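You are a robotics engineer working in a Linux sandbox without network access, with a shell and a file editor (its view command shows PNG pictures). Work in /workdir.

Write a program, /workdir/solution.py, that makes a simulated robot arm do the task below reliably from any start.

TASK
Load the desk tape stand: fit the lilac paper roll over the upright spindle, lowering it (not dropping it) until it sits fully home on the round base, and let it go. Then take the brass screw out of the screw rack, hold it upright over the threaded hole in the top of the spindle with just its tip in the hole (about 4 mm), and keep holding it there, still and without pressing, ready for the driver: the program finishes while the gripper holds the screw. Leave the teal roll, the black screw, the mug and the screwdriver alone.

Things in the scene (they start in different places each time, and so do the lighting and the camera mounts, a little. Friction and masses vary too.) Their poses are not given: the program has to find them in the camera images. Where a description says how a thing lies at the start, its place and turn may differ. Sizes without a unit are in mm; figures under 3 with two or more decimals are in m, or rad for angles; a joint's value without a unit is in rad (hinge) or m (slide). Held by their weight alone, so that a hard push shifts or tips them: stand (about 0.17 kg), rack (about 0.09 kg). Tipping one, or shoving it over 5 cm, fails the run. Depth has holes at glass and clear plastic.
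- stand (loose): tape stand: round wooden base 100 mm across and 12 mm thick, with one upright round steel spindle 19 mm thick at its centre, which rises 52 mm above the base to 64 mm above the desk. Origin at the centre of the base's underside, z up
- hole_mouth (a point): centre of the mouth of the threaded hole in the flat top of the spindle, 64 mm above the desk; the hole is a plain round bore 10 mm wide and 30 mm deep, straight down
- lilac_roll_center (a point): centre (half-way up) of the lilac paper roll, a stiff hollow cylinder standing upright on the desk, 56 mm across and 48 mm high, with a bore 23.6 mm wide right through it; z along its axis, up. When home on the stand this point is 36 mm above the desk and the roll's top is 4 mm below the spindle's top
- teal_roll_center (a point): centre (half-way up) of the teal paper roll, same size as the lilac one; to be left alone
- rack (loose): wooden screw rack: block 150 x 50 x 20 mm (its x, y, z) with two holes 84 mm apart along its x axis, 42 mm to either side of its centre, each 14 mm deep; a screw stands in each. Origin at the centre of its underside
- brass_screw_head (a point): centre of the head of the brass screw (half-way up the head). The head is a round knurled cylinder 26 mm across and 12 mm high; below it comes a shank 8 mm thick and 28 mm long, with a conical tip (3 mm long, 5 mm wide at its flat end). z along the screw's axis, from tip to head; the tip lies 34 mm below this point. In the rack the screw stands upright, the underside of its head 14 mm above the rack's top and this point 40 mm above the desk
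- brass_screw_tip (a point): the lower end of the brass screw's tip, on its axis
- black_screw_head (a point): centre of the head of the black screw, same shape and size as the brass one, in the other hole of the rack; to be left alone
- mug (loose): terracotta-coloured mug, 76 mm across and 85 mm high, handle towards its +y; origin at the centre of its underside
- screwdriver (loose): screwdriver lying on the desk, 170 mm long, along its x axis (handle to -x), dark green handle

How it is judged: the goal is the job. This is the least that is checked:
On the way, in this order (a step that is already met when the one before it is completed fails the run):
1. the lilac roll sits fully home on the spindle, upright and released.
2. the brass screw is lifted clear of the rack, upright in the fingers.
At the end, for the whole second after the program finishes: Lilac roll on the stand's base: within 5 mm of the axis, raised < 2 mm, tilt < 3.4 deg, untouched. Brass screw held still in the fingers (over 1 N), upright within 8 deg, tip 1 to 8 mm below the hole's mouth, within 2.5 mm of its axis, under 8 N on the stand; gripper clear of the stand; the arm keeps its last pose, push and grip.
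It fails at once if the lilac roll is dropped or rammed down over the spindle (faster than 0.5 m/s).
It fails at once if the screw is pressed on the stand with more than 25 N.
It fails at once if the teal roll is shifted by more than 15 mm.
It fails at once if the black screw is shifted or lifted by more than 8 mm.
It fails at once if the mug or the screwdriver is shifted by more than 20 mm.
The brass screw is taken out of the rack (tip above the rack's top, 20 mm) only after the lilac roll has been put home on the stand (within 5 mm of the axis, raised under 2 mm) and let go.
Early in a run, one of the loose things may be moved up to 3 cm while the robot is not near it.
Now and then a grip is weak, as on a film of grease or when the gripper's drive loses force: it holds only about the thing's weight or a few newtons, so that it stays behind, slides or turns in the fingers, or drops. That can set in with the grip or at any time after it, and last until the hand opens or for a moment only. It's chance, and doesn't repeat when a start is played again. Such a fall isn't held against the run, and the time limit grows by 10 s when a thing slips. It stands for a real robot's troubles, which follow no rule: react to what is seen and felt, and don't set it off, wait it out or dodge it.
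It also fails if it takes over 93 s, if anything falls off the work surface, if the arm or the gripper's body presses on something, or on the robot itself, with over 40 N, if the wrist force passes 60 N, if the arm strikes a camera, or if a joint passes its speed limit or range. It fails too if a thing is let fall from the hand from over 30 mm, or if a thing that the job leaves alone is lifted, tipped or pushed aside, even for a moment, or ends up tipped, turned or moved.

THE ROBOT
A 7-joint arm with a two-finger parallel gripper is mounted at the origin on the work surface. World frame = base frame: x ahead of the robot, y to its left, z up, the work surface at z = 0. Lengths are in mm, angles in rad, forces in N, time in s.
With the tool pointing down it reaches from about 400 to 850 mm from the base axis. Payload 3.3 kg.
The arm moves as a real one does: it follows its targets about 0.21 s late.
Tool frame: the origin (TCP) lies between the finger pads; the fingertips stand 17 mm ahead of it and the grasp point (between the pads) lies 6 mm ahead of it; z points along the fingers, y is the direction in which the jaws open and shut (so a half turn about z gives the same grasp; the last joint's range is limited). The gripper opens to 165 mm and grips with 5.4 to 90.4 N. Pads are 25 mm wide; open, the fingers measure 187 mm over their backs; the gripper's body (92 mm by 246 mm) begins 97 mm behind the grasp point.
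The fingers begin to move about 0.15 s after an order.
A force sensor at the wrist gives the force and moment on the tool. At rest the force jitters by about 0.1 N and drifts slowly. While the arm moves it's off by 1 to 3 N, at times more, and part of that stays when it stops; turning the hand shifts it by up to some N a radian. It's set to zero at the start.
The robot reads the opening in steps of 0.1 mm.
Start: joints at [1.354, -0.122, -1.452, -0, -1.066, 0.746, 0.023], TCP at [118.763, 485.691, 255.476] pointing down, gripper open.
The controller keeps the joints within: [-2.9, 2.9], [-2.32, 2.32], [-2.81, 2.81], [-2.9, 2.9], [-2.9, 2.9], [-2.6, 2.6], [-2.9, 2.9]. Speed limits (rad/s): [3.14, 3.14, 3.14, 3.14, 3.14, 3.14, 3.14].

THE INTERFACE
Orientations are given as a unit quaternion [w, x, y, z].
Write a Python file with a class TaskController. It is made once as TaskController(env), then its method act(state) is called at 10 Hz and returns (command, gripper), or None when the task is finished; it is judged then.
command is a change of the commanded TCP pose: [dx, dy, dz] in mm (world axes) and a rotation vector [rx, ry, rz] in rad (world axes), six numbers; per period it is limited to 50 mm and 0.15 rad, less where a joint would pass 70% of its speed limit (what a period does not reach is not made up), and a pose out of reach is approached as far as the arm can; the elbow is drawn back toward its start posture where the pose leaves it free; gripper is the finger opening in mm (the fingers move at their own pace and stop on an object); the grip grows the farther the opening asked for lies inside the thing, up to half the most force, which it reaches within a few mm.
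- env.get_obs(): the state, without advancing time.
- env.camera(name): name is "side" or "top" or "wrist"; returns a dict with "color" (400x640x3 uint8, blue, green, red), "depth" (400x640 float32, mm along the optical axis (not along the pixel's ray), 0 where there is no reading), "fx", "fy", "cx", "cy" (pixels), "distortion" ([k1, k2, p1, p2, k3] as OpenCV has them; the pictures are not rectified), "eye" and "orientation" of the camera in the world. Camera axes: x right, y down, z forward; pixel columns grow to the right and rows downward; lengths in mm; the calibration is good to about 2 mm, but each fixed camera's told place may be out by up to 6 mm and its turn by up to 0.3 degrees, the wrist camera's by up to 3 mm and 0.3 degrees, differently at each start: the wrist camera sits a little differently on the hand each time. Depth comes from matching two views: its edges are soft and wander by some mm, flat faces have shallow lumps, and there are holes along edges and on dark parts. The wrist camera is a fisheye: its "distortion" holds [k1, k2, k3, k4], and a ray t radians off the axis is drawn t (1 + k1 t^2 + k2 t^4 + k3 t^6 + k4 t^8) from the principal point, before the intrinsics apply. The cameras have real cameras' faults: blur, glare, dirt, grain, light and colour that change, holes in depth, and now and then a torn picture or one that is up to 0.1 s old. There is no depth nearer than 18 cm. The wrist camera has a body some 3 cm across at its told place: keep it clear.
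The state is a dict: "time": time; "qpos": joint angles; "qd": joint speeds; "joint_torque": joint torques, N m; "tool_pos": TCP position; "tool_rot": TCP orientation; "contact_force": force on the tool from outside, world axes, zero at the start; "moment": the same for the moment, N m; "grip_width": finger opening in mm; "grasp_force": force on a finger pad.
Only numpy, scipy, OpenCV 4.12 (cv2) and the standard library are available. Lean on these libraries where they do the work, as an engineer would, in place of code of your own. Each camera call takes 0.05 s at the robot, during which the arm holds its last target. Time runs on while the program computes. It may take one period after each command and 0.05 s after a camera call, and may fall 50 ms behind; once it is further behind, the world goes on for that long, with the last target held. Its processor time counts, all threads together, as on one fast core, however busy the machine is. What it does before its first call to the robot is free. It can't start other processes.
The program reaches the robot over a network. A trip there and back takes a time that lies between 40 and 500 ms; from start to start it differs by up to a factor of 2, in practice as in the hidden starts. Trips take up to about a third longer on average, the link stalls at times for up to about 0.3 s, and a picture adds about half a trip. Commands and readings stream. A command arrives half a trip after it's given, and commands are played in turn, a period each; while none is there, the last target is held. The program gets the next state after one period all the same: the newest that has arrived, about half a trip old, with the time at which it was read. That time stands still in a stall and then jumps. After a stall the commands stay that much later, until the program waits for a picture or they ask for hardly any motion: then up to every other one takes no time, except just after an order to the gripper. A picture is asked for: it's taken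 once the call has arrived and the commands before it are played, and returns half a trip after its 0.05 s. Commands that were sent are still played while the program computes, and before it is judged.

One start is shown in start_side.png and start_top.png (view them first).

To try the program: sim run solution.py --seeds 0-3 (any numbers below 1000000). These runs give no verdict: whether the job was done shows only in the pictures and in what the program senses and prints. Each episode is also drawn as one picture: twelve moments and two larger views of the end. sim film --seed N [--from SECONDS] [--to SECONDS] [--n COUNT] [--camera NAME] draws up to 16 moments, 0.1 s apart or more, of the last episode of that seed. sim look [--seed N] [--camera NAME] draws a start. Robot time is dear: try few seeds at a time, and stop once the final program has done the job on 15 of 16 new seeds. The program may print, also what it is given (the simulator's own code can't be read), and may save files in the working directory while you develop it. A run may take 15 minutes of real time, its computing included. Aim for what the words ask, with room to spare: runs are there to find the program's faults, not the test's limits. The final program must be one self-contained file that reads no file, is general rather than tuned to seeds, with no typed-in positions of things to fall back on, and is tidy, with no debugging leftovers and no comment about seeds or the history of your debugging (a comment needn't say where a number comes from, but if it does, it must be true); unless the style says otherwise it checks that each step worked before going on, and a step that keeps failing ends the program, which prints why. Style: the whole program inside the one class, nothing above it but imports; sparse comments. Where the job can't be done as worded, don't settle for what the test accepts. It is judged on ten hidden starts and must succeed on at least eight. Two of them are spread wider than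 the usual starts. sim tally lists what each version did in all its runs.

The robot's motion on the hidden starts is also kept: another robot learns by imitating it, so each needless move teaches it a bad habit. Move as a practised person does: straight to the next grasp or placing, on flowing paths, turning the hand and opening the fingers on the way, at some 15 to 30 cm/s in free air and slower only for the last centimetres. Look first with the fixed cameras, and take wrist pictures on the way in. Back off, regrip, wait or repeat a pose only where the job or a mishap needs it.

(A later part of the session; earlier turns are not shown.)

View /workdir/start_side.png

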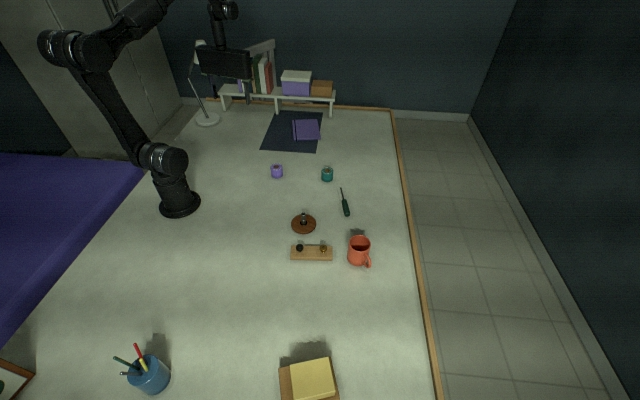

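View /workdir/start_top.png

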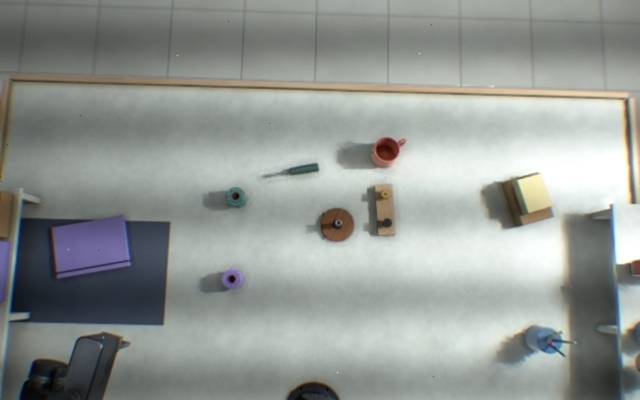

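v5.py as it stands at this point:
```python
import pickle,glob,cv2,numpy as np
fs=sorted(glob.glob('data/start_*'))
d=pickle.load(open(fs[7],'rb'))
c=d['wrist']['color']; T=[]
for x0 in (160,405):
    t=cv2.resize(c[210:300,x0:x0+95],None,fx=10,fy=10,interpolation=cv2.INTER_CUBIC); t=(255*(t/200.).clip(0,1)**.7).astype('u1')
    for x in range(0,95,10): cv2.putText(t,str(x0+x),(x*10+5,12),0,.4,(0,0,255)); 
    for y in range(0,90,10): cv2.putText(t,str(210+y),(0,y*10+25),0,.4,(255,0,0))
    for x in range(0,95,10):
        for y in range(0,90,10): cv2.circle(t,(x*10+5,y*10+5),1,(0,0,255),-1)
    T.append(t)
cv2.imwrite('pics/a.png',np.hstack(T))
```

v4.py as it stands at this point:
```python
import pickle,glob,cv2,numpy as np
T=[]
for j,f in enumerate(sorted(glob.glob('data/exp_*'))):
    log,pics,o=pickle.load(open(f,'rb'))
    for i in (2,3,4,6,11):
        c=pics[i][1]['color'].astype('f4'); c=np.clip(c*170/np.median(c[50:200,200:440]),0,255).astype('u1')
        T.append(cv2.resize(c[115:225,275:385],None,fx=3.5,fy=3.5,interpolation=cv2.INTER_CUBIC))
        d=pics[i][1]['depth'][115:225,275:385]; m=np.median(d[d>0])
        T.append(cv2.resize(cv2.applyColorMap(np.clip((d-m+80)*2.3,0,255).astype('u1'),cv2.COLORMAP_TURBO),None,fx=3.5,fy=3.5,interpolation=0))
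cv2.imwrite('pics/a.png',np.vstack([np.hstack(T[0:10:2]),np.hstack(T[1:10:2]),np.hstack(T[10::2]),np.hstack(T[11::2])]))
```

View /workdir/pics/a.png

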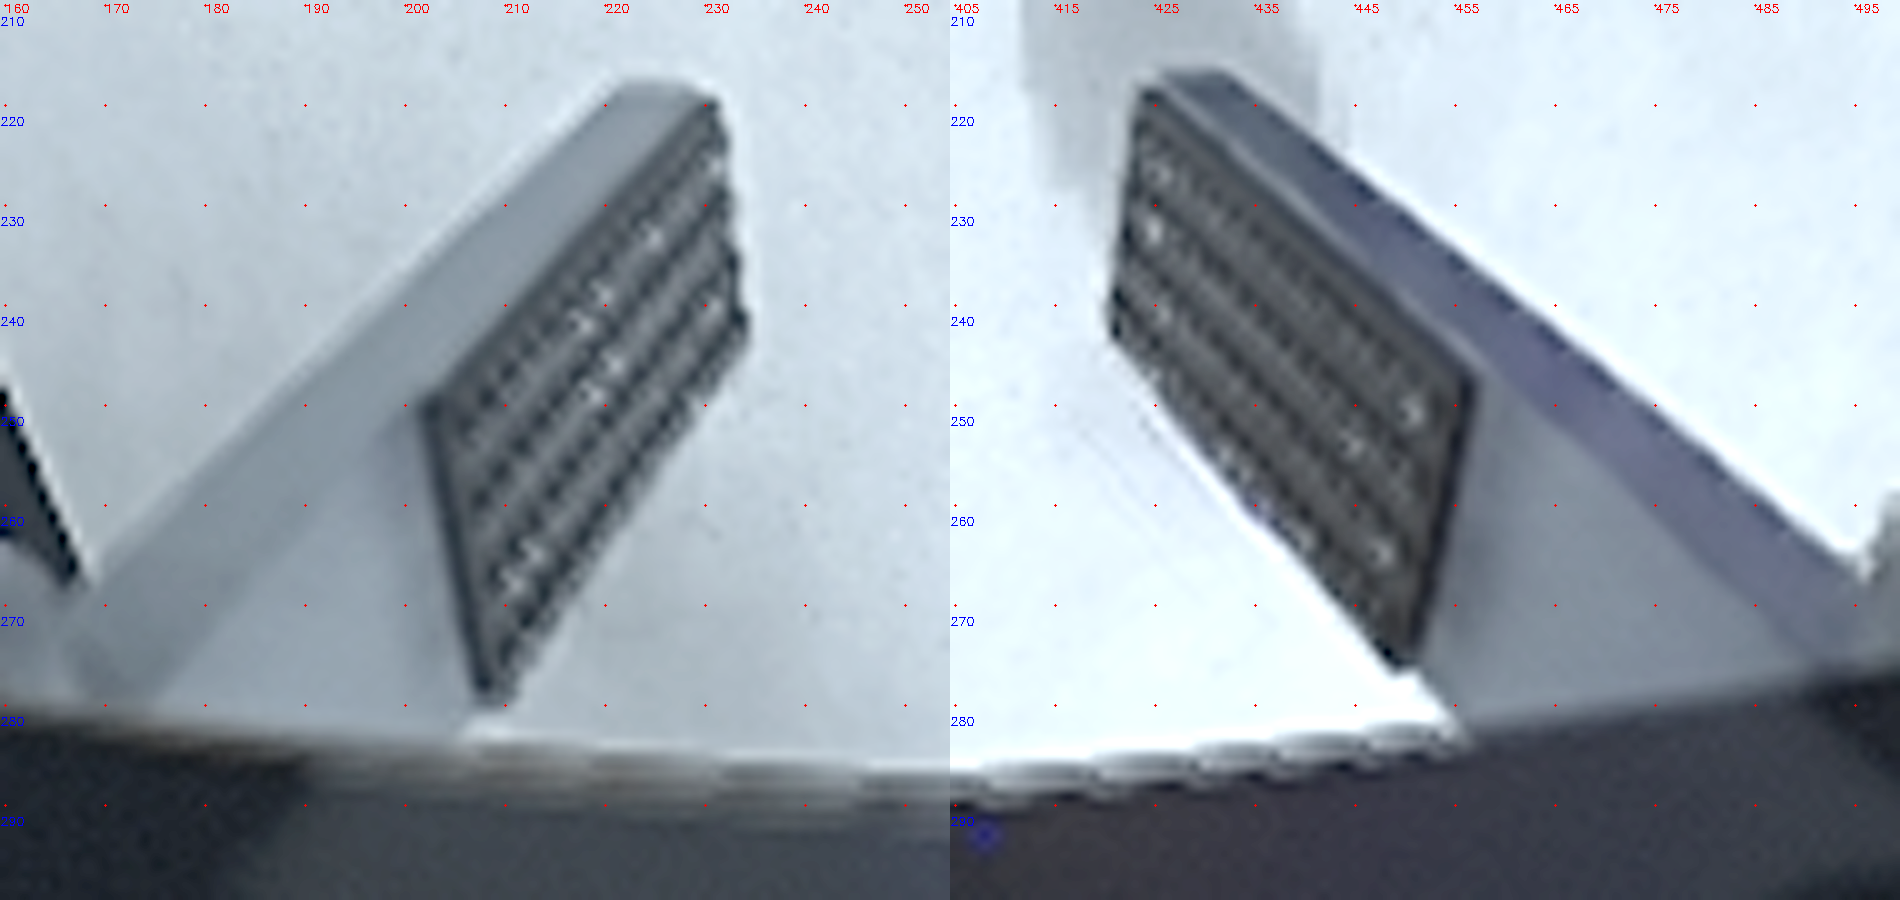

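```bash
cd /workdir; cat > cal.py <<'E'
import pickle,glob,cv2,numpy as np
from scipy.spatial.transform import Rotation as R
from scipy.optimize import least_squares
from scipy.ndimage import gaussian_filter1d
np.set_printoptions(precision=2,suppress=True,linewidth=200)
Q=lambda q:R.from_quat(q,scalar_first=True)
def proj(c,pc):
    r=np.hypot(pc[...,0],pc[...,1]); t=np.arctan2(r,pc[...,2]); k=c['distortion']
    td=t*(1+k[0]*t**2+k[1]*t**4+k[2]*t**6+k[3]*t**8)
    return pc[...,:2]*(td/np.maximum(r,1e-9))[...,None]*[c['fx'],c['fy']]+[c['cx'],c['cy']]
def unproj(c,uv):
    K=np.array([[c['fx'],0,c['cx']],[0,c['fy'],c['cy']],[0,0,1]])
    p=cv2.fisheye.undistortPoints(np.array(uv,float).reshape(-1,1,2),K,c['distortion'])[:,0]; return np.c_[p,np.ones(len(p))]
S=[(d['wrist'],d['state']) for d in (pickle.load(open(f,'rb')) for f in sorted(glob.glob('data/start_*')))]
E=[pickle.load(open(f,'rb')) for f in sorted(glob.glob('data/exp_*'))]
S+=[(e[1][0][1],e[1][0][2]) for e in E]
c,s=S[7]; Rt=Q(s['tool_rot']); e0=Rt.inv().apply(c['eye']-s['tool_pos']); R0=Rt.inv()*Q(c['orientation'])
def topix(c,x,P): return proj(c,(R0*R.from_rotvec(x[3:])).inv().apply(P-e0-x[:3]))
def model(g,half=82.6):
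    x0,x1,z0,z1,dy=g; P=[];N=[]; t=np.linspace(.12,.88,12)[:,None]
    for sg in (1,-1):
        cs=np.array([[x0,0,z1],[x1,0,z1],[x1,0,z0],[x0,0,z0]])+[0,sg*(half+dy),0]
        for a,b in zip(cs,np.roll(cs,-1,0)):
            P.append(a+(b-a)*t); o=(a+b)/2-cs.mean(0); N.append(np.tile(o/np.linalg.norm(o),(12,1)))
    return np.vstack(P),np.vstack(N)
def edges(c,x,g,w):
    P,N=model(g); T=np.cross(N,[0,1,0]); uv=topix(c,x,P); t=topix(c,x,P+T)-uv; n=t[:,::-1]*[1,-1]/np.linalg.norm(t,axis=1)[:,None]
    n*=np.sign(((topix(c,x,P+N)-uv)*n).sum(1))[:,None]
    d=np.arange(-w,w+.01,.25); im=cv2.GaussianBlur(c['color'].astype('f4').mean(2),(0,0),.8)
    pr=cv2.remap(im,(uv[:,None]+n[:,None]*d[:,None]).astype('f4'),None,cv2.INTER_CUBIC)
    gr=gaussian_filter1d(pr,2,axis=1,order=1); return uv+n*d[gr.argmax(1)][:,None],n
if __name__=='__main__':
    print(e0,R0.as_quat())
    for px,y in (([(231,219),(234,243),(208,280),(201,250)],82.6),([(423,218),(420,243),(450,277),(457,247)],-82.6)):
        r=R0.apply(unproj(c,px)); print(e0+r*((y-e0[1])/r[:,1])[:,None])
    g=np.array([-12,12,-34,17,0.]); X=np.zeros((len(S),6)); sig=np.r_[[1.3]*3,[.002]*3]
    for w in (6,4,2.5,2.5):
        M=[edges(c,x,g,w) for (c,_),x in zip(S,X)]
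        def f(v):
            P,_=model(v[:5]); X=v[5:].reshape(-1,6)
            return np.concatenate([((topix(c,x,P)-m[0])*m[1]).sum(1)/.7 for (c,_),x,m in zip(S,X,M)]+[(X/sig).ravel(),v[4:5]/.3])
        r=least_squares(f,np.r_[g,X.ravel()],loss='soft_l1',x_scale=np.r_[[1]*5,np.tile(sig,len(S))]); g=r.x[:5]; X=r.x[5:].reshape(-1,6)
    print(g); print(X*[1,1,1,1e3,1e3,1e3]); res=r.fun[:96*len(S)].reshape(len(S),8,12)*.7; print(np.median(res,2)); print(np.abs(res).mean((1,2)))
    pickle.dump((g,X),open('data/cal.pkl','wb'))
E
python3 cal.py
```

```text
[ -84.15   10.99 -192.18] [ 0.09 -0.09  0.7  -0.7 ]
[[-13.1   82.6   10.98]
 [  9.38  82.6   11.81]
 [  8.28  82.6  -51.97]
 [-14.82  82.6  -53.69]]
[[-12.16 -82.6   14.46]
 [ 11.39 -82.6   13.62]
 [ 10.19 -82.6  -49.12]
 [-13.32 -82.6  -49.51]]
[-13.42  10.96 -34.68  13.84  -0.02]
[[-1.45  0.61 -1.06  0.24 -1.52 -5.73]
 [-0.53 -1.57 -0.03  0.41  0.65  0.07]
 [-0.78  0.67  1.01  0.46 -0.64 -0.08]
 [ 0.69 -0.22  0.74 -0.11 -1.21 -1.4 ]
 [ 1.06  0.17 -2.18 -0.5  -0.52 -0.6 ]
 [ 2.34  0.59 -1.9  -0.74 -1.67 -2.48]
 [ 0.46  0.8   1.39  0.09 -1.19 -0.88]
 [ 0.35 -0.46  0.07  0.03 -0.49 -2.43]
 [-0.58 -1.67 -0.21  0.37  0.35  0.06]
 [-0.8   0.65  0.99  0.49 -0.61  0.05]]
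[[-0.09  0.03 -0.16 -0.29  0.06 -0.01  0.48  0.24]
 [-0.05 -0.49 -0.55 -0.4  -0.16 -0.13 -0.1   0.1 ]
 [-0.25  0.25 -0.49  0.24 -0.03  0.24 -0.04  0.25]
 [-0.21  0.2  -0.51  0.03  0.17  0.02  0.67 -0.03]
 [-0.23  0.22 -0.29  0.14 -0.19  0.02 -0.43  0.09]
 [-0.16 -0.25 -0.12 -0.26  0.25 -0.03  0.77  0.02]
 [ 0.08 -0.24  0.23 -0.26  0.28 -0.03  0.63  0.27]
 [ 0.04 -0.03  0.32 -0.1   0.02 -0.26 -0.13 -0.  ]
 [-0.04 -0.4  -0.44 -0.49  0.01 -0.18  0.15  0.15]
 [-0.26  0.23 -0.63  0.25  0.03  0.25  0.01  0.24]]
[0.5  0.6  0.51 0.47 0.44 0.48 0.47 0.51 0.56 0.55]
```

```bash
cd /workdir; sed -i 's/g=np.array(\[-12,12,-34,17,0.\])/g=np.array([-13,11,-51,14,0.])/' cal.py; python3 cal.py | tail -22
cat > mv.py <<'E'
from cal import *
g,X=pickle.load(open('data/cal.pkl','rb'))
def pose(c,x):
    Rc=Q(c['orientation']); Rt=Rc*R0.inv(); return c['eye']+Rt.apply(x[:3]), Rc*R.from_rotvec(x[3:])
def wpix(c,x,P):
    e,r=pose(c,x); return proj(c,(P-e)@r.as_matrix())
def ring(c,x,ctr,rad,z,ws=(5,2.5,2),n=90):
    a=np.arange(n)*2*np.pi/n; u=np.c_[np.cos(a),np.sin(a)]; im=cv2.GaussianBlur(c['color'].astype('f4'),(0,0),.6); ctr=np.array(ctr,float)
    for w in ws:
        d=np.arange(-w,w+.01,.2); P=ctr+u[:,None]*(rad+d)[:,None]; uv=wpix(c,x,np.dstack([P,np.full(P.shape[:2],z)]))
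        pr=cv2.remap(im,uv.astype('f4'),None,cv2.INTER_CUBIC); gr=gaussian_filter1d(pr,2,axis=1,order=1)
        if rad>25: gr=np.abs(gaussian_filter1d((pr[...,2]-pr[...,0]) if rad>40 else pr[...,0]-pr[...,1],2,axis=1,order=1))
        elif rad==9.5: gr=-gr.mean(2)
        else: gr=gr.mean(2)
        m=d[gr.argmax(1)]; ok=uv[:,:,1].max(1)<196
        r=least_squares(lambda v:(u@v[:2]+v[2]-m)[ok],[0,0,0],loss='cauchy',f_scale=.4); ctr+=r.x[:2]
    return np.r_[ctr,rad+r.x[2],np.mean(np.abs(r.fun)<.6)]
if __name__=='__main__':
  for j,(log,pics,o) in enumerate(E):
    for name,x in(('raw',np.zeros(6)),('cal',X[8+j])):
        print(j,name)
        for i in (4,5,6,7,11):
            c=pics[i][1]; b=ring(c,x,o['stand'][0],50,12,(12,5,2.5,2)); print(i,b,ring(c,x,b[:2],9.5,64,(2,1.5))-np.r_[b[:2],0,0],ring(c,x,b[:2],5,64,(2,1.5))-np.r_[b[:2],0,0])
        for i in (1,2):
            c=pics[i][1]; b=ring(c,x,o['roll'][0],28,48,(20,8,2.5,2)); print('roll',o['roll'][0],b,ring(c,x,b[:2],11.8,48,(2,1.5)))
        c=pics[3][1]; b=ring(c,x,o['screw'][0],3.5,46,(3.5,3.5,3,3,2,1.5)); print('screw',o['screw'][0],b)
E
python3 mv.py
```

```text
[-13.41  11.   -51.58  13.85   0.01]
[[-1.54 -0.17 -0.78  0.14 -3.89 -3.26]
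 [-0.52 -2.07  0.06  0.38 -0.72  1.46]
 [-0.76  0.33  0.37  0.55 -1.49  1.14]
 [ 0.69 -0.39  0.76 -0.08 -1.8  -0.74]
 [ 1.05 -0.44 -2.67 -0.52 -2.41  0.84]
 [ 2.34  0.15 -1.61 -0.78 -3.03 -1.4 ]
 [ 0.42  0.29  1.67  0.22 -2.75  0.52]
 [ 0.37 -1.    0.32  0.09 -1.74 -0.02]
 [-0.54 -2.09  0.04  0.42 -0.77  1.45]
 [-0.8   0.35  0.42  0.53 -1.44  0.89]]
[[-0.42 -0.13 -0.22 -0.25  0.23 -0.19  0.    0.07]
 [-0.25 -0.51 -0.4  -0.22 -0.02 -0.03 -0.    0.05]
 [-0.03  0.23 -0.01  0.28  0.27  0.23  0.2   0.28]
 [-0.29  0.24 -0.24  0.01  0.23  0.    0.    0.01]
 [-0.29  0.01 -0.23  0.25  0.23  0.15  0.26 -0.02]
 [-0.27 -0.24 -0.25 -0.25  0.22 -0.03  0.01  0.04]
 [-0.11 -0.24 -0.3  -0.25  0.24  0.12  0.21  0.02]
 [-0.28 -0.13 -0.23  0.    0.22 -0.1   0.13 -0.02]
 [-0.3  -0.52 -0.47 -0.22  0.01  0.01  0.22  0.01]
 [-0.03  0.27 -0.    0.23  0.24  0.27  0.24  0.24]]
[0.2  0.31 0.27 0.16 0.19 0.2  0.21 0.2  0.28 0.26]
0 raw
4 [498.08 158.11  49.17   0.97] [-0.46 -0.36  8.71  0.99] [-0.85 -0.56  5.58  1.  ]
5 [498.49 156.11  49.26   0.95] [-0.31 -0.2   8.79  0.93] [-0.48 -0.31  5.47  1.  ]
6 [499.8  159.13  49.25   0.94] [-0.56 -0.67  8.73  0.96] [-0.8  -0.65  5.5   1.  ]
7 [498.39 158.64  49.34   0.84] [-0.53 -0.55  8.85  0.96] [-0.98 -0.79  5.44  0.98]
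11 [498.1  158.3   49.27   1.  ] [-0.41 -0.55  8.74  0.99] [-0.83 -0.73  5.55  1.  ]
roll [615. 253.] [616.31 242.28  27.7    0.94] [615.95 241.72  11.5    1.  ]
roll [615. 253.] [616.39 242.44  27.7    0.95] [615.96 241.86  11.54   1.  ]
screw [ 563.08 -151.73] [ 560.9  -151.9     4.18    0.76]
0 cal
4 [499.37 156.55  49.14   0.96] [-0.5  -0.38  8.71  0.98] [-0.91 -0.61  5.57  1.  ]
5 [500.33 156.9   49.23   0.98] [-0.3  -0.27  8.77  0.9 ] [-0.44 -0.39  5.48  1.  ]
6 [498.53 157.53  49.23   0.97] [-0.54 -0.65  8.73  0.96] [-0.8  -0.66  5.5   1.  ]
7 [499.62 157.01  49.27   0.81] [-0.54 -0.5   8.83  0.94] [-0.98 -0.72  5.44  0.98]
11 [499.26 156.65  49.31   1.  ] [-0.38 -0.54  8.74  0.97] [-0.8  -0.69  5.55  1.  ]
roll [615. 253.] [617.65 240.79  27.68   0.94] [617.26 240.2   11.49   1.  ]
roll [615. 253.] [617.74 240.87  27.69   0.94] [617.27 240.34  11.54   1.  ]
screw [ 563.08 -151.73] [ 563.26 -150.81    2.49    0.71]
1 raw
4 [535.58  23.47  49.27   0.97] [ 0.39 -0.75  8.73  0.96] [-0.33 -0.81  5.24  0.99]
5 [537.94  22.75  49.42   0.97] [ 0.41 -0.28  8.82  0.96] [ 0.49 -0.64  5.41  0.96]
6 [535.37  25.61  49.34   0.98] [-0.02 -0.11  8.8   0.9 ] [-0.81 -0.07  5.1   0.83]
7 [535.97  24.07  49.38   0.81] [ 0.2  -0.46  8.86  0.99] [-0.33 -0.66  5.01  1.  ]
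11 [535.66  23.5   49.26   1.  ] [ 0.25 -0.54  8.83  0.74] [-0.46 -0.97  5.32  0.97]
roll [627. 343.] [623.11 343.04  27.88   0.92] [622.96 342.04  11.37   1.  ]
roll [627. 343.] [623.91 343.72  27.79   0.76] [622.86 342.2   11.43   1.  ]
screw [ 629.37 -319.08] [ 630.09 -320.33    4.42    0.77]
1 cal
4 [536.58  24.31  49.22   0.98] [ 0.38 -0.81  8.74  0.96] [-0.36 -0.87  5.23  0.99]
5 [537.35  24.02  49.34   0.99] [ 0.5  -0.37  8.81  0.96] [ 0.59 -0.77  5.38  0.97]
6 [536.42  24.82  49.28   1.  ] [-0.04 -0.08  8.79  0.91] [-0.85 -0.02  5.08  0.84]
7 [536.98  25.03  49.34   0.81] [ 0.22 -0.5   8.85  1.  ] [-0.32 -0.71  5.03  1.  ]
11 [536.67  24.28  49.16   1.  ] [ 0.25 -0.7   8.72  0.84] [-0.48 -0.99  5.32  0.97]
roll [627. 343.] [623.63 344.15  27.84   0.96] [623.46 343.19  11.35   1.  ]
roll [627. 343.] [623.81 344.29  27.8    0.87] [623.38 343.3   11.4    1.  ]
screw [ 629.37 -319.08] [ 628.05 -323.83    3.27    1.  ]
```

```bash
cd /workdir; cat > solution.py <<'E'
import cv2
import numpy as np
from scipy.interpolate import BSpline
from scipy.ndimage import gaussian_filter1d
from scipy.optimize import least_squares
from scipy.spatial.transform import Rotation
from types import SimpleNamespace


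class TaskController:
    """Fits the lilac roll on the stand, then holds the brass screw in the spindle's hole."""

    DT, SPEED, ACCEL, TURN_RATE = 0.1, 270.0, 450.0, 1.0
    UP = np.array([0.0, 0.0, 1.0])
    BASE_TOP, MOUTH, ROLL_HEIGHT, HEAD_TOP, SCREW_LENGTH = 12.0, 64.0, 48.0, 46.0, 40.0
    TIP_DEPTH = 4.0
    LOOK_HEIGHT = 135.0
    TRIES = 4
    # Hue and its tolerance, in degrees.
    LILAC, WALNUT, PINE, BRASS = (260, 22), (21, 10), (35, 9), (44, 12)
    # Outline (x, z) of a finger pad in the tool frame, as the wrist camera sees it.
    PAD = np.array([[-13.4, 13.85], [11.0, 13.85], [11.0, -51.6], [-13.4, -51.6]])

    class Failure(Exception):
        pass

    def __init__(self, env):
        cv2.setNumThreads(1)
        self.env = env
        self.state = None
        self.grip = 165.0
        self.velocity = np.zeros(3)
        self.held_width = None
        self.steps = self._job()

    def act(self, state):
        self.state = state
        try:
            return next(self.steps), self.grip
        except StopIteration:
            return None
        except self.Failure as why:
            print("Giving up:", why)
            return None

    # ---- the job

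    def _job(self):
        yield np.zeros(6)
        self._calibrate(self.env.camera("wrist"))
        self._survey()
        self.state = self.env.get_obs()
        self.pos, self.rot = self._tool()
        yield from self._load_roll()
        yield from self._present_screw()

    def _load_roll(self):
        for _ in range(self.TRIES):
            rot = self._clear_turn(self.roll, 28, 80)
            self.roll, _ = yield from self._locate("lilac roll", self._find_roll, self.roll, rot, 80)
            if not (yield from self._pick(self.roll, 41, 56)):
                continue
            if (yield from self._fit_roll()):
                return
        raise self.Failure("could not get the lilac roll onto the spindle")

    def _fit_roll(self):
        foot = self._in_hand(np.r_[self.roll, 0])
        rot = self._clear_turn(self.stand, 50, 76)
        for nudge in (0, 0, 2.5, -2.5):
            self.stand, view = yield from self._locate("stand", self._find_stand, self.stand, rot)
            if view is None:
                return False
            entry = np.r_[self.stand, self.MOUTH] - rot.apply(foot + [nudge, 0, 0])
            home = entry[2] - (self.MOUTH - self.BASE_TOP)
            yield from self._lower(entry, home - 1)
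            if self._lost():
                return False
            if self.state["tool_pos"][2] < home + 25:
                yield from self._release(76)
                return True
            print("The roll met the spindle's top; aiming again")
        raise self.Failure("the roll does not go over the spindle")

    def _present_screw(self):
        for _ in range(self.TRIES):
            rot = self._clear_turn(self.screw, 20, 48)
            self.screw, _ = yield from self._locate("brass screw", self._find_screw, self.screw, rot, 48)
            if not (yield from self._pick(self.screw, self.HEAD_TOP - 2, 26)):
                continue
            tip = self._in_hand(np.r_[self.screw, self.HEAD_TOP - self.SCREW_LENGTH])
            if (yield from self._insert_screw(tip)):
                print("Done: the roll is home and the screw's tip is in the hole")
                return
        raise self.Failure("could not bring the brass screw to the hole")

    def _insert_screw(self, tip):
        rot = self._clear_turn(self.stand, 50, 26)
        for nudge in (0, 0, 2.5, -2.5):
            self.stand, view = yield from self._locate("stand", self._find_stand, self.stand, rot)
            if view is None:
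                return False
            entry = np.r_[self.stand, self.MOUTH] - rot.apply(tip + [nudge, 0, 0])
            yield from self._lower(entry, entry[2] - self.TIP_DEPTH)
            yield from self._settle()
            if self._lost():
                return False
            if self.state["tool_pos"][2] < entry[2] - self.TIP_DEPTH + 1:
                return True
            print("The screw missed the hole; aiming again")
        raise self.Failure("the screw does not go into the hole")

    # ---- skills

    def _locate(self, name, find, guess, rot, opening=None):
        """Stops short of a thing, where the hand does not hide it, and measures it."""
        for extra in (0, 60, 120):
            sideways = rot.apply([0, 1, 0])
            lead = np.clip((self.pos[:2] - guess) @ sideways[:2], -25, 25)
            goal = np.r_[guess, self.LOOK_HEIGHT + extra] + rot.apply([48 + extra / 2, lead, 0])
            yield from self._travel(goal, rot, opening)
            if self._lost():
                return guess, None
            view = yield from self._look()
            found = find(view, guess)
            if found is not None:
                return found, view
        raise self.Failure(f"cannot find the {name}")

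    def _pick(self, xy, height, width):
        goal = np.r_[xy, height]
        if (yield from self._follow(self._swoop(goal, 34), stop=self._bumped())):
            print("A finger met something on the way down")
            return False
        yield from self._wait(2)
        self.grip = width - 10
        for _ in range(20):
            yield from self._wait(1)
            if self.state["grasp_force"] > 30 or self.state["grip_width"] < width - 6:
                break
        if self.state["grasp_force"] < 15 or abs(self.state["grip_width"] - width + 1) > 3:
            print("The grip is not firm; taking it again")
            yield from self._release(width + 22)
            return False
        self.held_width = self.state["grip_width"]
        return True

    def _release(self, opening):
        self.held_width = None
        self.grip = opening
        yield from self._wait(3)

    def _lower(self, entry, end):
        """Feeds the held thing in past the entry, never far ahead of where it is known to be."""
        yield from self._follow(self._swoop(entry + 3 * self.UP, 8), end_speed=22, stop=self._lost)
        rest = self.state["contact_force"][2]
        speed = 22.0
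        for _ in range(80):
            height = self.state["tool_pos"][2]
            if self._lost() or height < end + 1.5:
                break
            if self.state["contact_force"][2] - rest > 7:
                yield self._step(np.r_[self.pos[:2], height], self.rot)
                break
            inside = height < entry[2] - 2
            speed = min(speed + 15, 65) if inside else speed
            speed = min(speed, max(15, 4 * (self.pos[2] - end)))
            floor = min(height, entry[2]) - (24 if inside else 11)
            z = max(end, self.pos[2] - speed * self.DT, min(floor, self.pos[2]))
            yield self._step(np.r_[self.pos[:2], z], self.rot)

    def _lost(self):
        return self.held_width is not None and self.state["grip_width"] < self.held_width - 4

    def _bumped(self):
        rest = self.state["contact_force"][2]
        return lambda: self.state["contact_force"][2] - rest > 9

    def _tool(self):
        return np.array(self.state["tool_pos"]), self._rotation(self.state["tool_rot"])

    def _in_hand(self, point):
        pos, rot = self._tool()
        return rot.inv().apply(point - pos)

    def _clear_turn(self, xy, radius, opening):
        """The hand's turn that needs little twisting and keeps the fingers off other things."""
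        now = np.arctan2(*self.rot.apply([1, 0, 0])[1::-1])
        inward = np.arctan2(-xy[1], -xy[0])
        yaws = inward + np.radians(np.arange(-100, 101, 5))
        ahead = np.c_[np.cos(yaws), np.sin(yaws)]
        offsets = self.obstacles - xy
        distance = np.linalg.norm(offsets, axis=1)
        offsets = offsets[(distance > radius + 12) & (distance < 130)]
        along, across = np.abs(offsets @ ahead.T), np.abs(offsets @ (ahead[:, ::-1] * [1, -1]).T)
        gap = np.hypot((along - 13).clip(0), (across - opening / 2 - 11).clip(0)).min(0, initial=35)
        twist = np.angle(np.exp(1j * (yaws - now)))
        cramped = (410 - np.linalg.norm(xy + 48 * ahead, axis=1)).clip(0)
        cost = twist ** 2 + 1.5 * (yaws - inward) ** 2 + ((35 - gap) / 10) ** 2 + (cramped / 20) ** 2
        return Rotation.from_euler("xz", [np.pi, yaws[cost.argmin()]])

    # ---- motion

    def _step(self, pos, rot):
        command = np.r_[pos - self.pos, (rot * self.rot.inv()).as_rotvec()]
        self.pos, self.rot, self.velocity = pos, rot, command[:3] / self.DT
        return command

    def _wait(self, periods):
        for _ in range(periods):
            yield self._step(self.pos, self.rot)

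    def _settle(self):
        for _ in range(25):
            before = self.state
            yield from self._wait(1)
            elapsed = self.state["time"] - before["time"]
            if np.linalg.norm(self.state["tool_pos"] - before["tool_pos"]) < 1.5 * elapsed:
                return

    @staticmethod
    def _curve(*corners):
        knots = np.r_[0, 0, np.linspace(0, 1, len(corners) - 1), 1, 1]
        return BSpline(knots, np.array(corners), 2)(np.linspace(0, 1, 200))

    def _swoop(self, goal, straight):
        """A path that curves in and runs straight down for its last stretch."""
        above = goal + straight * self.UP
        corner = np.r_[goal[:2], max(above[2], 0.8 * self.pos[2] + 0.2 * above[2])]
        return np.vstack([self._curve(self.pos, corner, above), np.linspace(above, goal, 40)])

    def _travel(self, goal, rot, opening=None):
        """Rises straight out from between things, then sweeps over to the goal."""
        if self.pos[2] < 120:
            clear = self.pos + max(95 - self.pos[2], 12) * self.UP
            path = np.vstack([np.linspace(self.pos, clear, 40),
                              self._curve(clear, np.r_[clear[:2], goal[2]], goal)])
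        else:
            path = np.linspace(self.pos, goal, 200)
        yield from self._follow(path, rot, opening, stop=self._lost)

    def _follow(self, path, rot=None, opening=None, end_speed=0.0, stop=lambda: False):
        """Runs along a path with limited speed and acceleration. True if stopped early."""
        along = np.r_[0, np.cumsum(np.linalg.norm(np.diff(path, axis=0), axis=1))]
        s = np.linspace(0, max(along[-1], 1e-3), 300)
        path = np.column_stack([np.interp(s, along, axis) for axis in path.T])
        bend = np.linalg.norm(np.gradient(np.gradient(path, s, axis=0), s, axis=0), axis=1)
        cap = np.minimum(self.SPEED ** 2, self.ACCEL / np.maximum(gaussian_filter1d(bend, 4), 1e-6))
        cap = np.minimum(cap, (end_speed + 12 + 5 * (s[-1] - s)) ** 2)
        cap[0], cap[-1] = 0, end_speed ** 2
        speed = np.sqrt((cap + 2 * self.ACCEL * np.abs(s[:, None] - s)).min(1))
        times = np.r_[0, np.cumsum(2 * np.diff(s) / (speed[1:] + speed[:-1]))]
        # Turning and changing the opening wait until the fingers are out in the open.
        free = times[np.argmax(path[:, 2] > 90)]
        start = self.rot
        turn = np.zeros(3) if rot is None else (rot * start.inv()).as_rotvec()
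        stretch = max(1, 1.5 * np.linalg.norm(turn) / self.TURN_RATE / (times[-1] - free))
        for t in np.linspace(0, times[-1], int(np.ceil(stretch * times[-1] / self.DT)) + 1)[1:]:
            if stop():
                for share in (0.6, 0.5, 0):
                    level = share * self.velocity * [1, 1, self.velocity[2] > 0]
                    yield self._step(self.pos + level * self.DT, self.rot)
                return True
            if opening is not None and t >= free:
                self.grip = opening
            u = max(t - free, 0) / (times[-1] - free)
            yield self._step(np.array([np.interp(t, times, axis) for axis in path.T]),
                             Rotation.from_rotvec(turn * u * u * (3 - 2 * u)) * start)
        return False

    # ---- pictures

    @staticmethod
    def _rotation(quaternion):
        return Rotation.from_quat(quaternion, scalar_first=True)

    def _view(self, shot, fisheye):
        K = np.array([[shot["fx"], 0, shot["cx"]], [0, shot["fy"], shot["cy"]], [0, 0, 1]])
        view = SimpleNamespace(K=K, lens=np.asarray(shot["distortion"], float), fisheye=fisheye,
                               eye=np.array(shot["eye"]), rot=self._rotation(shot["orientation"]),
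                               color=shot["color"], depth=shot["depth"])
        if not fisheye:
            maps = cv2.initUndistortRectifyMap(K, view.lens, None, K, view.depth.shape[::-1], cv2.CV_32FC1)
            view.color = cv2.remap(view.color, *maps, cv2.INTER_LINEAR)
            view.depth = cv2.remap(view.depth, *maps, cv2.INTER_NEAREST)
        view.color = cv2.GaussianBlur(view.color.astype(np.float32), (0, 0), 0.7)
        return view

    def _look(self):
        yield from self._wait(2)
        view = self._view(self.env.camera("wrist"), True)
        view.eye = view.eye + view.rot.apply(self.mount_error[:3])
        view.rot = view.rot * Rotation.from_rotvec(self.mount_error[3:])
        view.color /= np.median(view.color[20:190:4, 150:490:4], axis=(0, 1))
        self.state = self.env.get_obs()
        return view

    @staticmethod
    def _project(view, points):
        """Pixels and depths of world points."""
        local = (points - view.eye) @ view.rot.as_matrix()
        flat = local[..., :2] / local[..., 2:].clip(1)
        if view.fisheye:
            pixels = cv2.fisheye.distortPoints(flat.reshape(1, -1, 2), view.K, view.lens).reshape(flat.shape)
        else:
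            pixels = flat * np.diag(view.K)[:2] + view.K[:2, 2]
        return pixels.astype(np.float32), local[..., 2]

    @staticmethod
    def _grid(centre, half, cell):
        xs, ys = (c + np.arange(-h, h + cell / 2, cell) for c, h in zip(centre, np.broadcast_to(half, 2)))
        return np.dstack(np.meshgrid(xs, ys, indexing="ij"))

    @staticmethod
    def _unhidden(view, pixels):
        """Which pixels are in the picture and not on the hand or its bracket."""
        u, v = pixels[..., 0], pixels[..., 1]
        inside = (u > 2) & (u < 637) & (v > 2) & (v < 397)
        return inside & (v < np.where((u > 295) & (u < 407), 192, 214)) if view.fisheye else inside

    def _plan(self, view, grid, z):
        """Colour, measured height and visibility of a level grid at height z."""
        pixels, depth = self._project(view, np.dstack([grid, np.full(grid.shape[:2], z)]))
        measured = cv2.remap(view.depth, pixels, None, cv2.INTER_NEAREST)
        height = np.where(measured > 0, view.eye[2] + (z - view.eye[2]) * measured / depth, np.nan)
        return cv2.remap(view.color, pixels, None, cv2.INTER_LINEAR), height, self._unhidden(view, pixels)

    @staticmethod
    def _tint(color, tint):
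        hue, saturation, value = cv2.split(cv2.cvtColor(color, cv2.COLOR_BGR2HSV))
        off = np.abs((hue - tint[0] + 180) % 360 - 180) / tint[1]
        return (2 - off).clip(0, 1) * (saturation * 10 - 0.7).clip(0, 1) * (value * 10 - 1).clip(0, 1)

    @staticmethod
    def _match(evidence, inside, around):
        kernel = inside / inside.sum() - around / around.sum()
        return cv2.filter2D(evidence.astype(np.float32), -1, kernel.astype(np.float32))

    def _match_ring(self, evidence, cell, inner, outer):
        r = np.linalg.norm(self._grid((0, 0), cell * np.ceil((outer + 16) / cell), cell), axis=2)
        return self._match(evidence, (r > inner) & (r < outer - 1), (r > outer + 4) & (r < outer + 16))

    @staticmethod
    def _peak(score, grid):
        at = np.unravel_index(score.argmax(), score.shape)
        return score[at], grid[at]

    # ---- fixed cameras

    def _survey(self):
        cell = 4.0
        grid = self._grid((540, 0), (380, 620), cell)
        for _ in range(self.TRIES):
            views = [self._view(self.env.camera(name), False) for name in ("top", "side")]
            for view in views:
                view.color /= np.median(self._plan(view, grid[40:150:3, 70:240:3], 0)[0], axis=(0, 1))
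            low = [self._plan(view, grid, 15)[0] for view in views]
            high = [self._plan(view, grid, 35) for view in views]
            height = high[0][1]
            height = cv2.GaussianBlur(np.nan_to_num(height - np.nanmedian(height[40:150, 70:240])), (0, 0), 0.8)
            tall = 2 * cv2.blur((height > 55).astype(np.float32), (19, 19))
            lilac = np.mean([self._tint(plan[0], self.LILAC) for plan in high], axis=0)
            walnut, pine = (np.mean([self._tint(c, t) for c in low], axis=0) for t in (self.WALNUT, self.PINE))
            roll_score, self.roll = self._peak(self._match_ring(lilac, cell, 10, 30) - tall, grid)
            stand_score, self.stand = self._peak(self._match_ring(walnut, cell, 15, 50) - tall, grid)
            rack_score, holes = self._find_rack(pine, tall, grid, cell)
            if min(roll_score, stand_score, rack_score) > 0.25:
                spots = [self._grid(hole, 8, 2) for hole in holes]
                warmth = [sum(self._plan(v, spot, 43)[0].mean((0, 1)) @ [-1, 0, 1] for v in views) for spot in spots]
                self.screw = holes[np.argmax(warmth)]
                self.obstacles = grid[height > 24]
                return
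        raise self.Failure("the fixed cameras do not show the roll, the stand and the rack")

    def _find_rack(self, pine, tall, grid, cell):
        offsets = self._grid((0, 0), 96, cell)
        best = (-np.inf, None)
        for angle in np.linspace(0, np.pi, 20, endpoint=False):
            axis = np.array([np.cos(angle), np.sin(angle)])
            p, q = np.abs(offsets @ axis), np.abs(offsets @ [-axis[1], axis[0]])
            around = ((p > 79) | (q > 29)) & (p < 88) & (q < 40)
            score, centre = self._peak(self._match(pine, (p < 74) & (q < 24), around) - tall, grid)
            if score > best[0]:
                best = (score, centre + np.outer([42, -42], axis))
        return best

    # ---- wrist camera

    def _calibrate(self, shot):
        """Finds how the camera really sits on the hand from where it sees the open finger pads."""
        view = self._view(shot, True)
        eye, rot = view.eye, view.rot
        tool_pos, tool_rot = self._tool()
        ends = np.roll(self.PAD, -1, axis=0)
        outline = np.linspace(self.PAD, ends, 16)[2:-2].reshape(-1, 2)
        outward = np.tile([[0, 1], [1, 0], [0, -1], [-1, 0]], (12, 1))
        half = self.state["grip_width"] / 2

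        def pixels(flat, error):
            view.eye, view.rot = eye + rot.apply(error[:3]), rot * Rotation.from_rotvec(error[3:])
            points = np.vstack([np.insert(flat, 1, y, axis=1) for y in (half, -half)])
            return self._project(view, tool_pos + tool_rot.apply(points))[0].astype(float)

        grey = view.color.mean(2)
        spread = np.array([1.3, 1.3, 1.3, 0.0012, 0.0012, 0.0012])
        error = np.zeros(6)
        for reach in (7, 4, 2.5):
            at = pixels(outline, error)
            normal = (pixels(outline + outward[:, ::-1] * [1, -1], error) - at)[:, ::-1] * [1, -1]
            normal *= np.sign(((pixels(outline + outward, error) - at) * normal).sum(1))[:, None]
            normal /= np.linalg.norm(normal, axis=1)[:, None]
            steps = np.arange(-reach, reach, 0.125)
            lines = (at[:, None] + normal[:, None] * steps[:, None]).astype(np.float32)
            slope = gaussian_filter1d(cv2.remap(grey, lines, None, cv2.INTER_CUBIC), 5, axis=1, order=1)
            edge = at + normal * steps[slope.argmax(1), None]

            def misfit(x):
                return np.r_[((pixels(outline, (x - 10) * spread) - edge) * normal).sum(1) / 0.7, x - 10]

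            fit = least_squares(misfit, error / spread + 10, loss="soft_l1", diff_step=0.01, ftol=1e-3)
            error = (fit.x - 10) * spread
        self.mount_error = error
        return np.mean(np.abs(fit.fun) < 1)

    def _find_disc(self, view, guess, z, tint, inner, outer, reach):
        """The best match near the guess for a ring of one colour at one height."""
        cell = 1.0 if outer < 20 else 2.0
        grid = self._grid(guess, reach + outer, cell)
        color, height, visible = self._plan(view, grid, z)
        level = np.where(np.isnan(height), 0.5, np.abs(height - z) < 7)
        evidence = np.where(visible, self._tint(color, tint) * level, 0.3)
        return self._peak(self._match_ring(evidence, cell, inner, outer), grid)

    def _fit_circle(self, view, centre, radius, z, channel, reaches, wall=0.0):
        """Fits a level circle to the edge where the channel rises outward; None if it is not there."""
        angles = np.linspace(0, 2 * np.pi, 90, endpoint=False)
        rays = np.c_[np.cos(angles), np.sin(angles)]
        image = view.color @ np.float32(channel)
        for reach in reaches:
            steps = np.arange(-reach, reach, 0.15)
            flat = centre + rays[:, None] * (radius + steps)[:, None]
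            # Where its wall faces the camera, a disc's outline is its lower edge.
            heights = z - wall * (rays @ (view.eye[:2] - centre) > radius)
            pixels, _ = self._project(view, np.dstack([flat, np.tile(heights[:, None], len(steps))]))
            slope = gaussian_filter1d(cv2.remap(image, pixels, None, cv2.INTER_CUBIC), 3, axis=1, order=1)
            strength = slope.max(1) * self._unhidden(view, pixels).all(1)
            seen = strength > max(0.25 * np.percentile(strength, 80), 1e-4)
            edge = steps[slope.argmax(1)]
            fit = least_squares(lambda x: np.r_[(rays @ x[:2] + x[2] - edge)[seen], x[2]],
                                np.zeros(3), loss="cauchy", f_scale=0.5)
            centre = centre + fit.x[:2]
        return centre if np.sum(np.abs(fit.fun) < 0.8) > 0.5 * len(rays) else None

    def _find_roll(self, view, guess):
        score, centre = self._find_disc(view, guess, self.ROLL_HEIGHT, self.LILAC, 14, 28, 90)
        return self._fit_circle(view, centre, 11.5, self.ROLL_HEIGHT, (0, 0.3, 0.7), (4, 2)) if score > 0.4 else None

    def _find_stand(self, view, guess):
        score, centre = self._find_disc(view, guess, self.BASE_TOP, self.WALNUT, 36, 50, 70)
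        if score < 0.3:
            return None
        return self._fit_circle(view, centre, 49.3, self.BASE_TOP, (1, 0, -1), (7, 3, 2), wall=self.BASE_TOP)

    def _find_screw(self, view, guess):
        score, centre = self._find_disc(view, guess, self.HEAD_TOP, self.BRASS, 5, 13, 100)
        return self._fit_circle(view, centre, 3.3, self.HEAD_TOP, (0, 0.5, 0.5), (3, 2, 1.5)) if score > 0.4 else None
E
cat > off.py <<'E'
import pickle,glob,time,numpy as np,cv2
from solution import *
np.set_printoptions(precision=2,suppress=True,linewidth=200)
class Env:
    def camera(s,n): return s.d[n]
    def get_obs(s): return s.d['state']
def look(T,shot):
    T.env.d['wrist']=shot; T.pos=np.zeros(3); T.rot=Rotation.identity(); g=T._look()
    try:
        while 1: next(g)
    except StopIteration as e: return e.value
if __name__=='__main__':
  for f in sorted(glob.glob('data/start_*')):
    e=Env(); e.d=pickle.load(open(f,'rb')); T=TaskController(e); T.state=e.d['state']
    t=time.process_time(); q=T._calibrate(e.d['wrist']); t1=time.process_time(); T._survey()
    print(q,T.mount_error*[1,1,1,1e3,1e3,1e3],T.roll,T.stand,T.screw,round(t1-t,2),round(time.process_time()-t1,2))
  for f in sorted(glob.glob('data/exp_*')):
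    log,pics,o=pickle.load(open(f,'rb')); e=Env(); e.d={'state':pics[0][2]}; T=TaskController(e); T.state=pics[0][2]; T._calibrate(pics[0][1])
    for i,k in ((1,'roll'),(2,'roll'),(3,'screw'),(4,'stand'),(5,'stand'),(6,'stand'),(7,'stand'),(11,'stand')):
        t=time.process_time(); v=look(T,pics[i][1]); print(k,getattr(T,'_find_'+k)(v,o[k][0]),round(time.process_time()-t,3))
E
python3 off.py
```

```text
0.9313725490196079 [-0.2  -1.31 -1.1   0.09 -2.04 -2.51] [604. 260.] [616.   8.] [ 480.06 -136.98] 0.04 0.45
0.9509803921568627 [ 1.95 -0.57 -0.07  0.17 -0.25  0.7 ] [616. 252.] [496. 160.] [ 565.48 -150.57] 0.04 0.45
0.9901960784313726 [-0.54 -0.89  0.25  0.22 -0.67  0.45] [628. 344.] [536.  20.] [ 629.42 -319.07] 0.03 0.44
1.0 [ 0.19  0.52  0.91 -0.02 -0.85 -0.58] [404. 276.] [556.  72.] [ 493.7 -122.3] 0.03 0.45
0.9705882352941176 [ 0.09  1.79 -2.24 -0.15 -0.95  0.35] [464. 248.] [644.  92.] [ 553.42 -259.07] 0.03 0.5
0.9803921568627451 [-0.48  2.74 -0.92 -0.27 -1.38 -0.97] [508. 176.] [636.  44.] [ 501.42 -224.93] 0.03 0.51
0.9901960784313726 [-0.69 -0.03  1.81  0.09 -0.92  0.28] [552. 348.] [456. -52.] [ 550.3 -153.7] 0.03 0.52
0.9803921568627451 [ 0.84  0.29  0.42  0.11 -0.98 -0.21] [312. 308.] [512. 156.] [ 635.94 -191.02] 0.03 0.5
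roll [617.16 240.42] 0.019
roll [617.16 240.54] 0.019
screw [ 563.38 -163.42] 0.03
stand [499.34 156.73] 0.025
stand [500.15 156.68] 0.023
stand [498.73 157.67] 0.024
stand [499.44 157.18] 0.025
stand [499.14 156.69] 0.024
roll [623.36 343.27] 0.021
roll [623.24 343.43] 0.021
screw [ 628.08 -323.64] 0.031
stand [536.58  24.54] 0.024
stand [537.18  23.96] 0.024
stand [536.54  25.1 ] 0.023
stand [536.81  25.14] 0.024
stand [536.52  24.45] 0.023
```

```bash
cd /workdir; python3 - <<'E'
s=open('solution.py').read()
s=s.replace('''        yield np.zeros(6)
        self._calibrate(self.env.camera("wrist"))
''','''        self._calibrate(self.env.camera("wrist"))
        yield np.zeros(6)
''')
open('solution.py','w').write(s)
E
cat > wrap.py <<'E'

import pickle,time,traceback
Base=TaskController
class Rec:
    def __init__(s,env): s.env=env; s.pics=[]
    def get_obs(s): return s.env.get_obs()
    def camera(s,n):
        c=s.env.camera(n); s.pics.append((n,c,s.env.get_obs())); return c
class TaskController(Base):
    def __init__(s,env):
        Base.__init__(s,Rec(env)); s.log=[]; s.ev=[]
        for k in [k for k in dir(s) if k.startswith('_find_') and k not in('_find_rack',)]+['_fit_circle']:
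            def mk(k,f):
                def g(*a,**kw):
                    r=f(*a,**kw); s.ev.append((k,len(s.env.pics)-1,r))
                    if k not in('_find_disc','_fit_circle'): print('%.1f'%s.state['time'],k,a[1] if len(a)>1 else '',r,'sc %.2f'%s.sc,'bias',(s.state['tool_pos']-s.pos).round(1))
                    elif k=='_find_disc': s.sc=r[0]
                    return r
                return g
            setattr(s,k,mk(k,getattr(s,k)))
        s.sc=0; np.set_printoptions(precision=2,suppress=True)
    def hook(s,st,r): return r
    def act(s,st):
        try: r=s.hook(st,Base.act(s,st))
        except Exception: print(traceback.format_exc()); r=None
        if hasattr(s,'pos'): s.log.append((st,s.pos.copy(),s.rot.as_quat(),s.grip))
        if r is None:
            f='/workdir/data/run_%d.pkl'%(time.time_ns()//1000%10**11); pickle.dump((s.log,s.env.pics,s.ev,s.mount_error),open(f,'wb'))
            print(f,'end F',st['contact_force']-s.log[-15][0]['contact_force'],'err',st['tool_pos']-s.pos,st['grip_width'],round(st['grasp_force'],1))
        return r
E
cat > lg.py <<'E'
import pickle,sys,numpy as np
from scipy.spatial.transform import Rotation as R
np.set_printoptions(precision=1,suppress=True,linewidth=200)
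log,pics,ev,m=pickle.load(open(sys.argv[1],'rb')); a,b=(map(float,sys.argv[2:4]) if len(sys.argv)>2 else (0,99))
for st,p,q,g in log:
    if a<=st['time']<=b:
        r=R.from_quat(st['tool_rot'],scalar_first=True)*R.from_quat(q).inv()
        print(' '.join(('%.2f %s %s %s F%s %g %.1f %.1f'%(st['time'],p,st['tool_pos'],(r.as_rotvec()*1000).round(),st['contact_force'],g,st['grip_width'],st['grasp_force'])).split()))
E
cat solution.py wrap.py > dev.py; sim run dev.py --seeds 0-1
```

```text
seed 0: ran (68.68 s, 0.58 s of it while the program computed)
  peaks (forces smoothed over 0.04 s; joint_speed as a share of its limit): {'wrist_N': 6.58, 'joint_speed': 0.16}
  printed:
    5.4 _find_roll [628. 344.] [623.58 343.  ] sc 0.62 bias [-0.1  0.9  2.7]
    10.8 _find_stand [536.  20.] [536.37  24.18] sc 0.82 bias [0.2 0.9 2.5]
    20.2 _find_screw [ 629.42 -319.07] [ 627.81 -323.52] sc 0.93 bias [0.  0.4 2.7]
    25.8 _find_stand [536.37  24.18] [537.31  24.16] sc 0.74 bias [0.3 0.2 2.5]
    The screw missed the hole; aiming again
    36.6 _find_stand [537.31  24.16] [536.89  24.46] sc 0.72 bias [0.3 0.8 2.5]
    The screw missed the hole; aiming again
    47.3 _find_stand [536.89  24.46] [536.79  24.45] sc 0.73 bias [0.3 1.  2.5]
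    The screw missed the hole; aiming again
    58.1 _find_stand [536.79  24.45] [536.87  24.45] sc 0.72 bias [0.3 0.8 2.5]
    The screw missed the hole; aiming again
    Giving up: the screw does not go into the hole
    /workdir/data/run_18169036216.pkl end F [ 0.13 -0.14 -0.03] err [0.23 0.73 2.47] 24.966 45.2
seed 1: ran (72.31 s, 0.68 s of it while the program computed)
  peaks (forces smoothed over 0.04 s; joint_speed as a share of its limit): {'wrist_N': 6.0, 'joint_speed': 0.19}
  printed:
    5.9 _find_roll [616. 252.] [617.35 240.11] sc 0.82 bias [-0.1  0.8  2.7]
    11.1 _find_stand [496. 160.] [499.25 156.39] sc 0.79 bias [0.3 0.6 2.5]
    23.5 _find_screw [ 565.48 -150.57] [ 563.16 -163.91] sc 0.97 bias [0.2 0.9 2.6]
    29.1 _find_stand [499.25 156.39] [499.57 156.42] sc 0.74 bias [0.1 0.2 2.5]
    The screw missed the hole; aiming again
    40.0 _find_stand [499.57 156.42] [499.05 156.56] sc 0.73 bias [0.1 1.2 2.5]
    The screw missed the hole; aiming again
    50.8 _find_stand [499.05 156.56] [499.28 156.42] sc 0.72 bias [0.  1.4 2.5]
    The screw missed the hole; aiming again
    61.7 _find_stand [499.28 156.42] [499.2  156.43] sc 0.70 bias [0.1 1.3 2.5]
    The screw missed the hole; aiming again
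    Giving up: the screw does not go into the hole
    /workdir/data/run_18173821106.pkl end F [ 0.11  0.05 -0.08] err [0.24 0.69 2.48] 24.966 45.2
seed 0 drawn, picture: /workdir/pics/film_12_0.png
seed 1 drawn, picture: /workdir/pics/film_12_1.png
2 run
```

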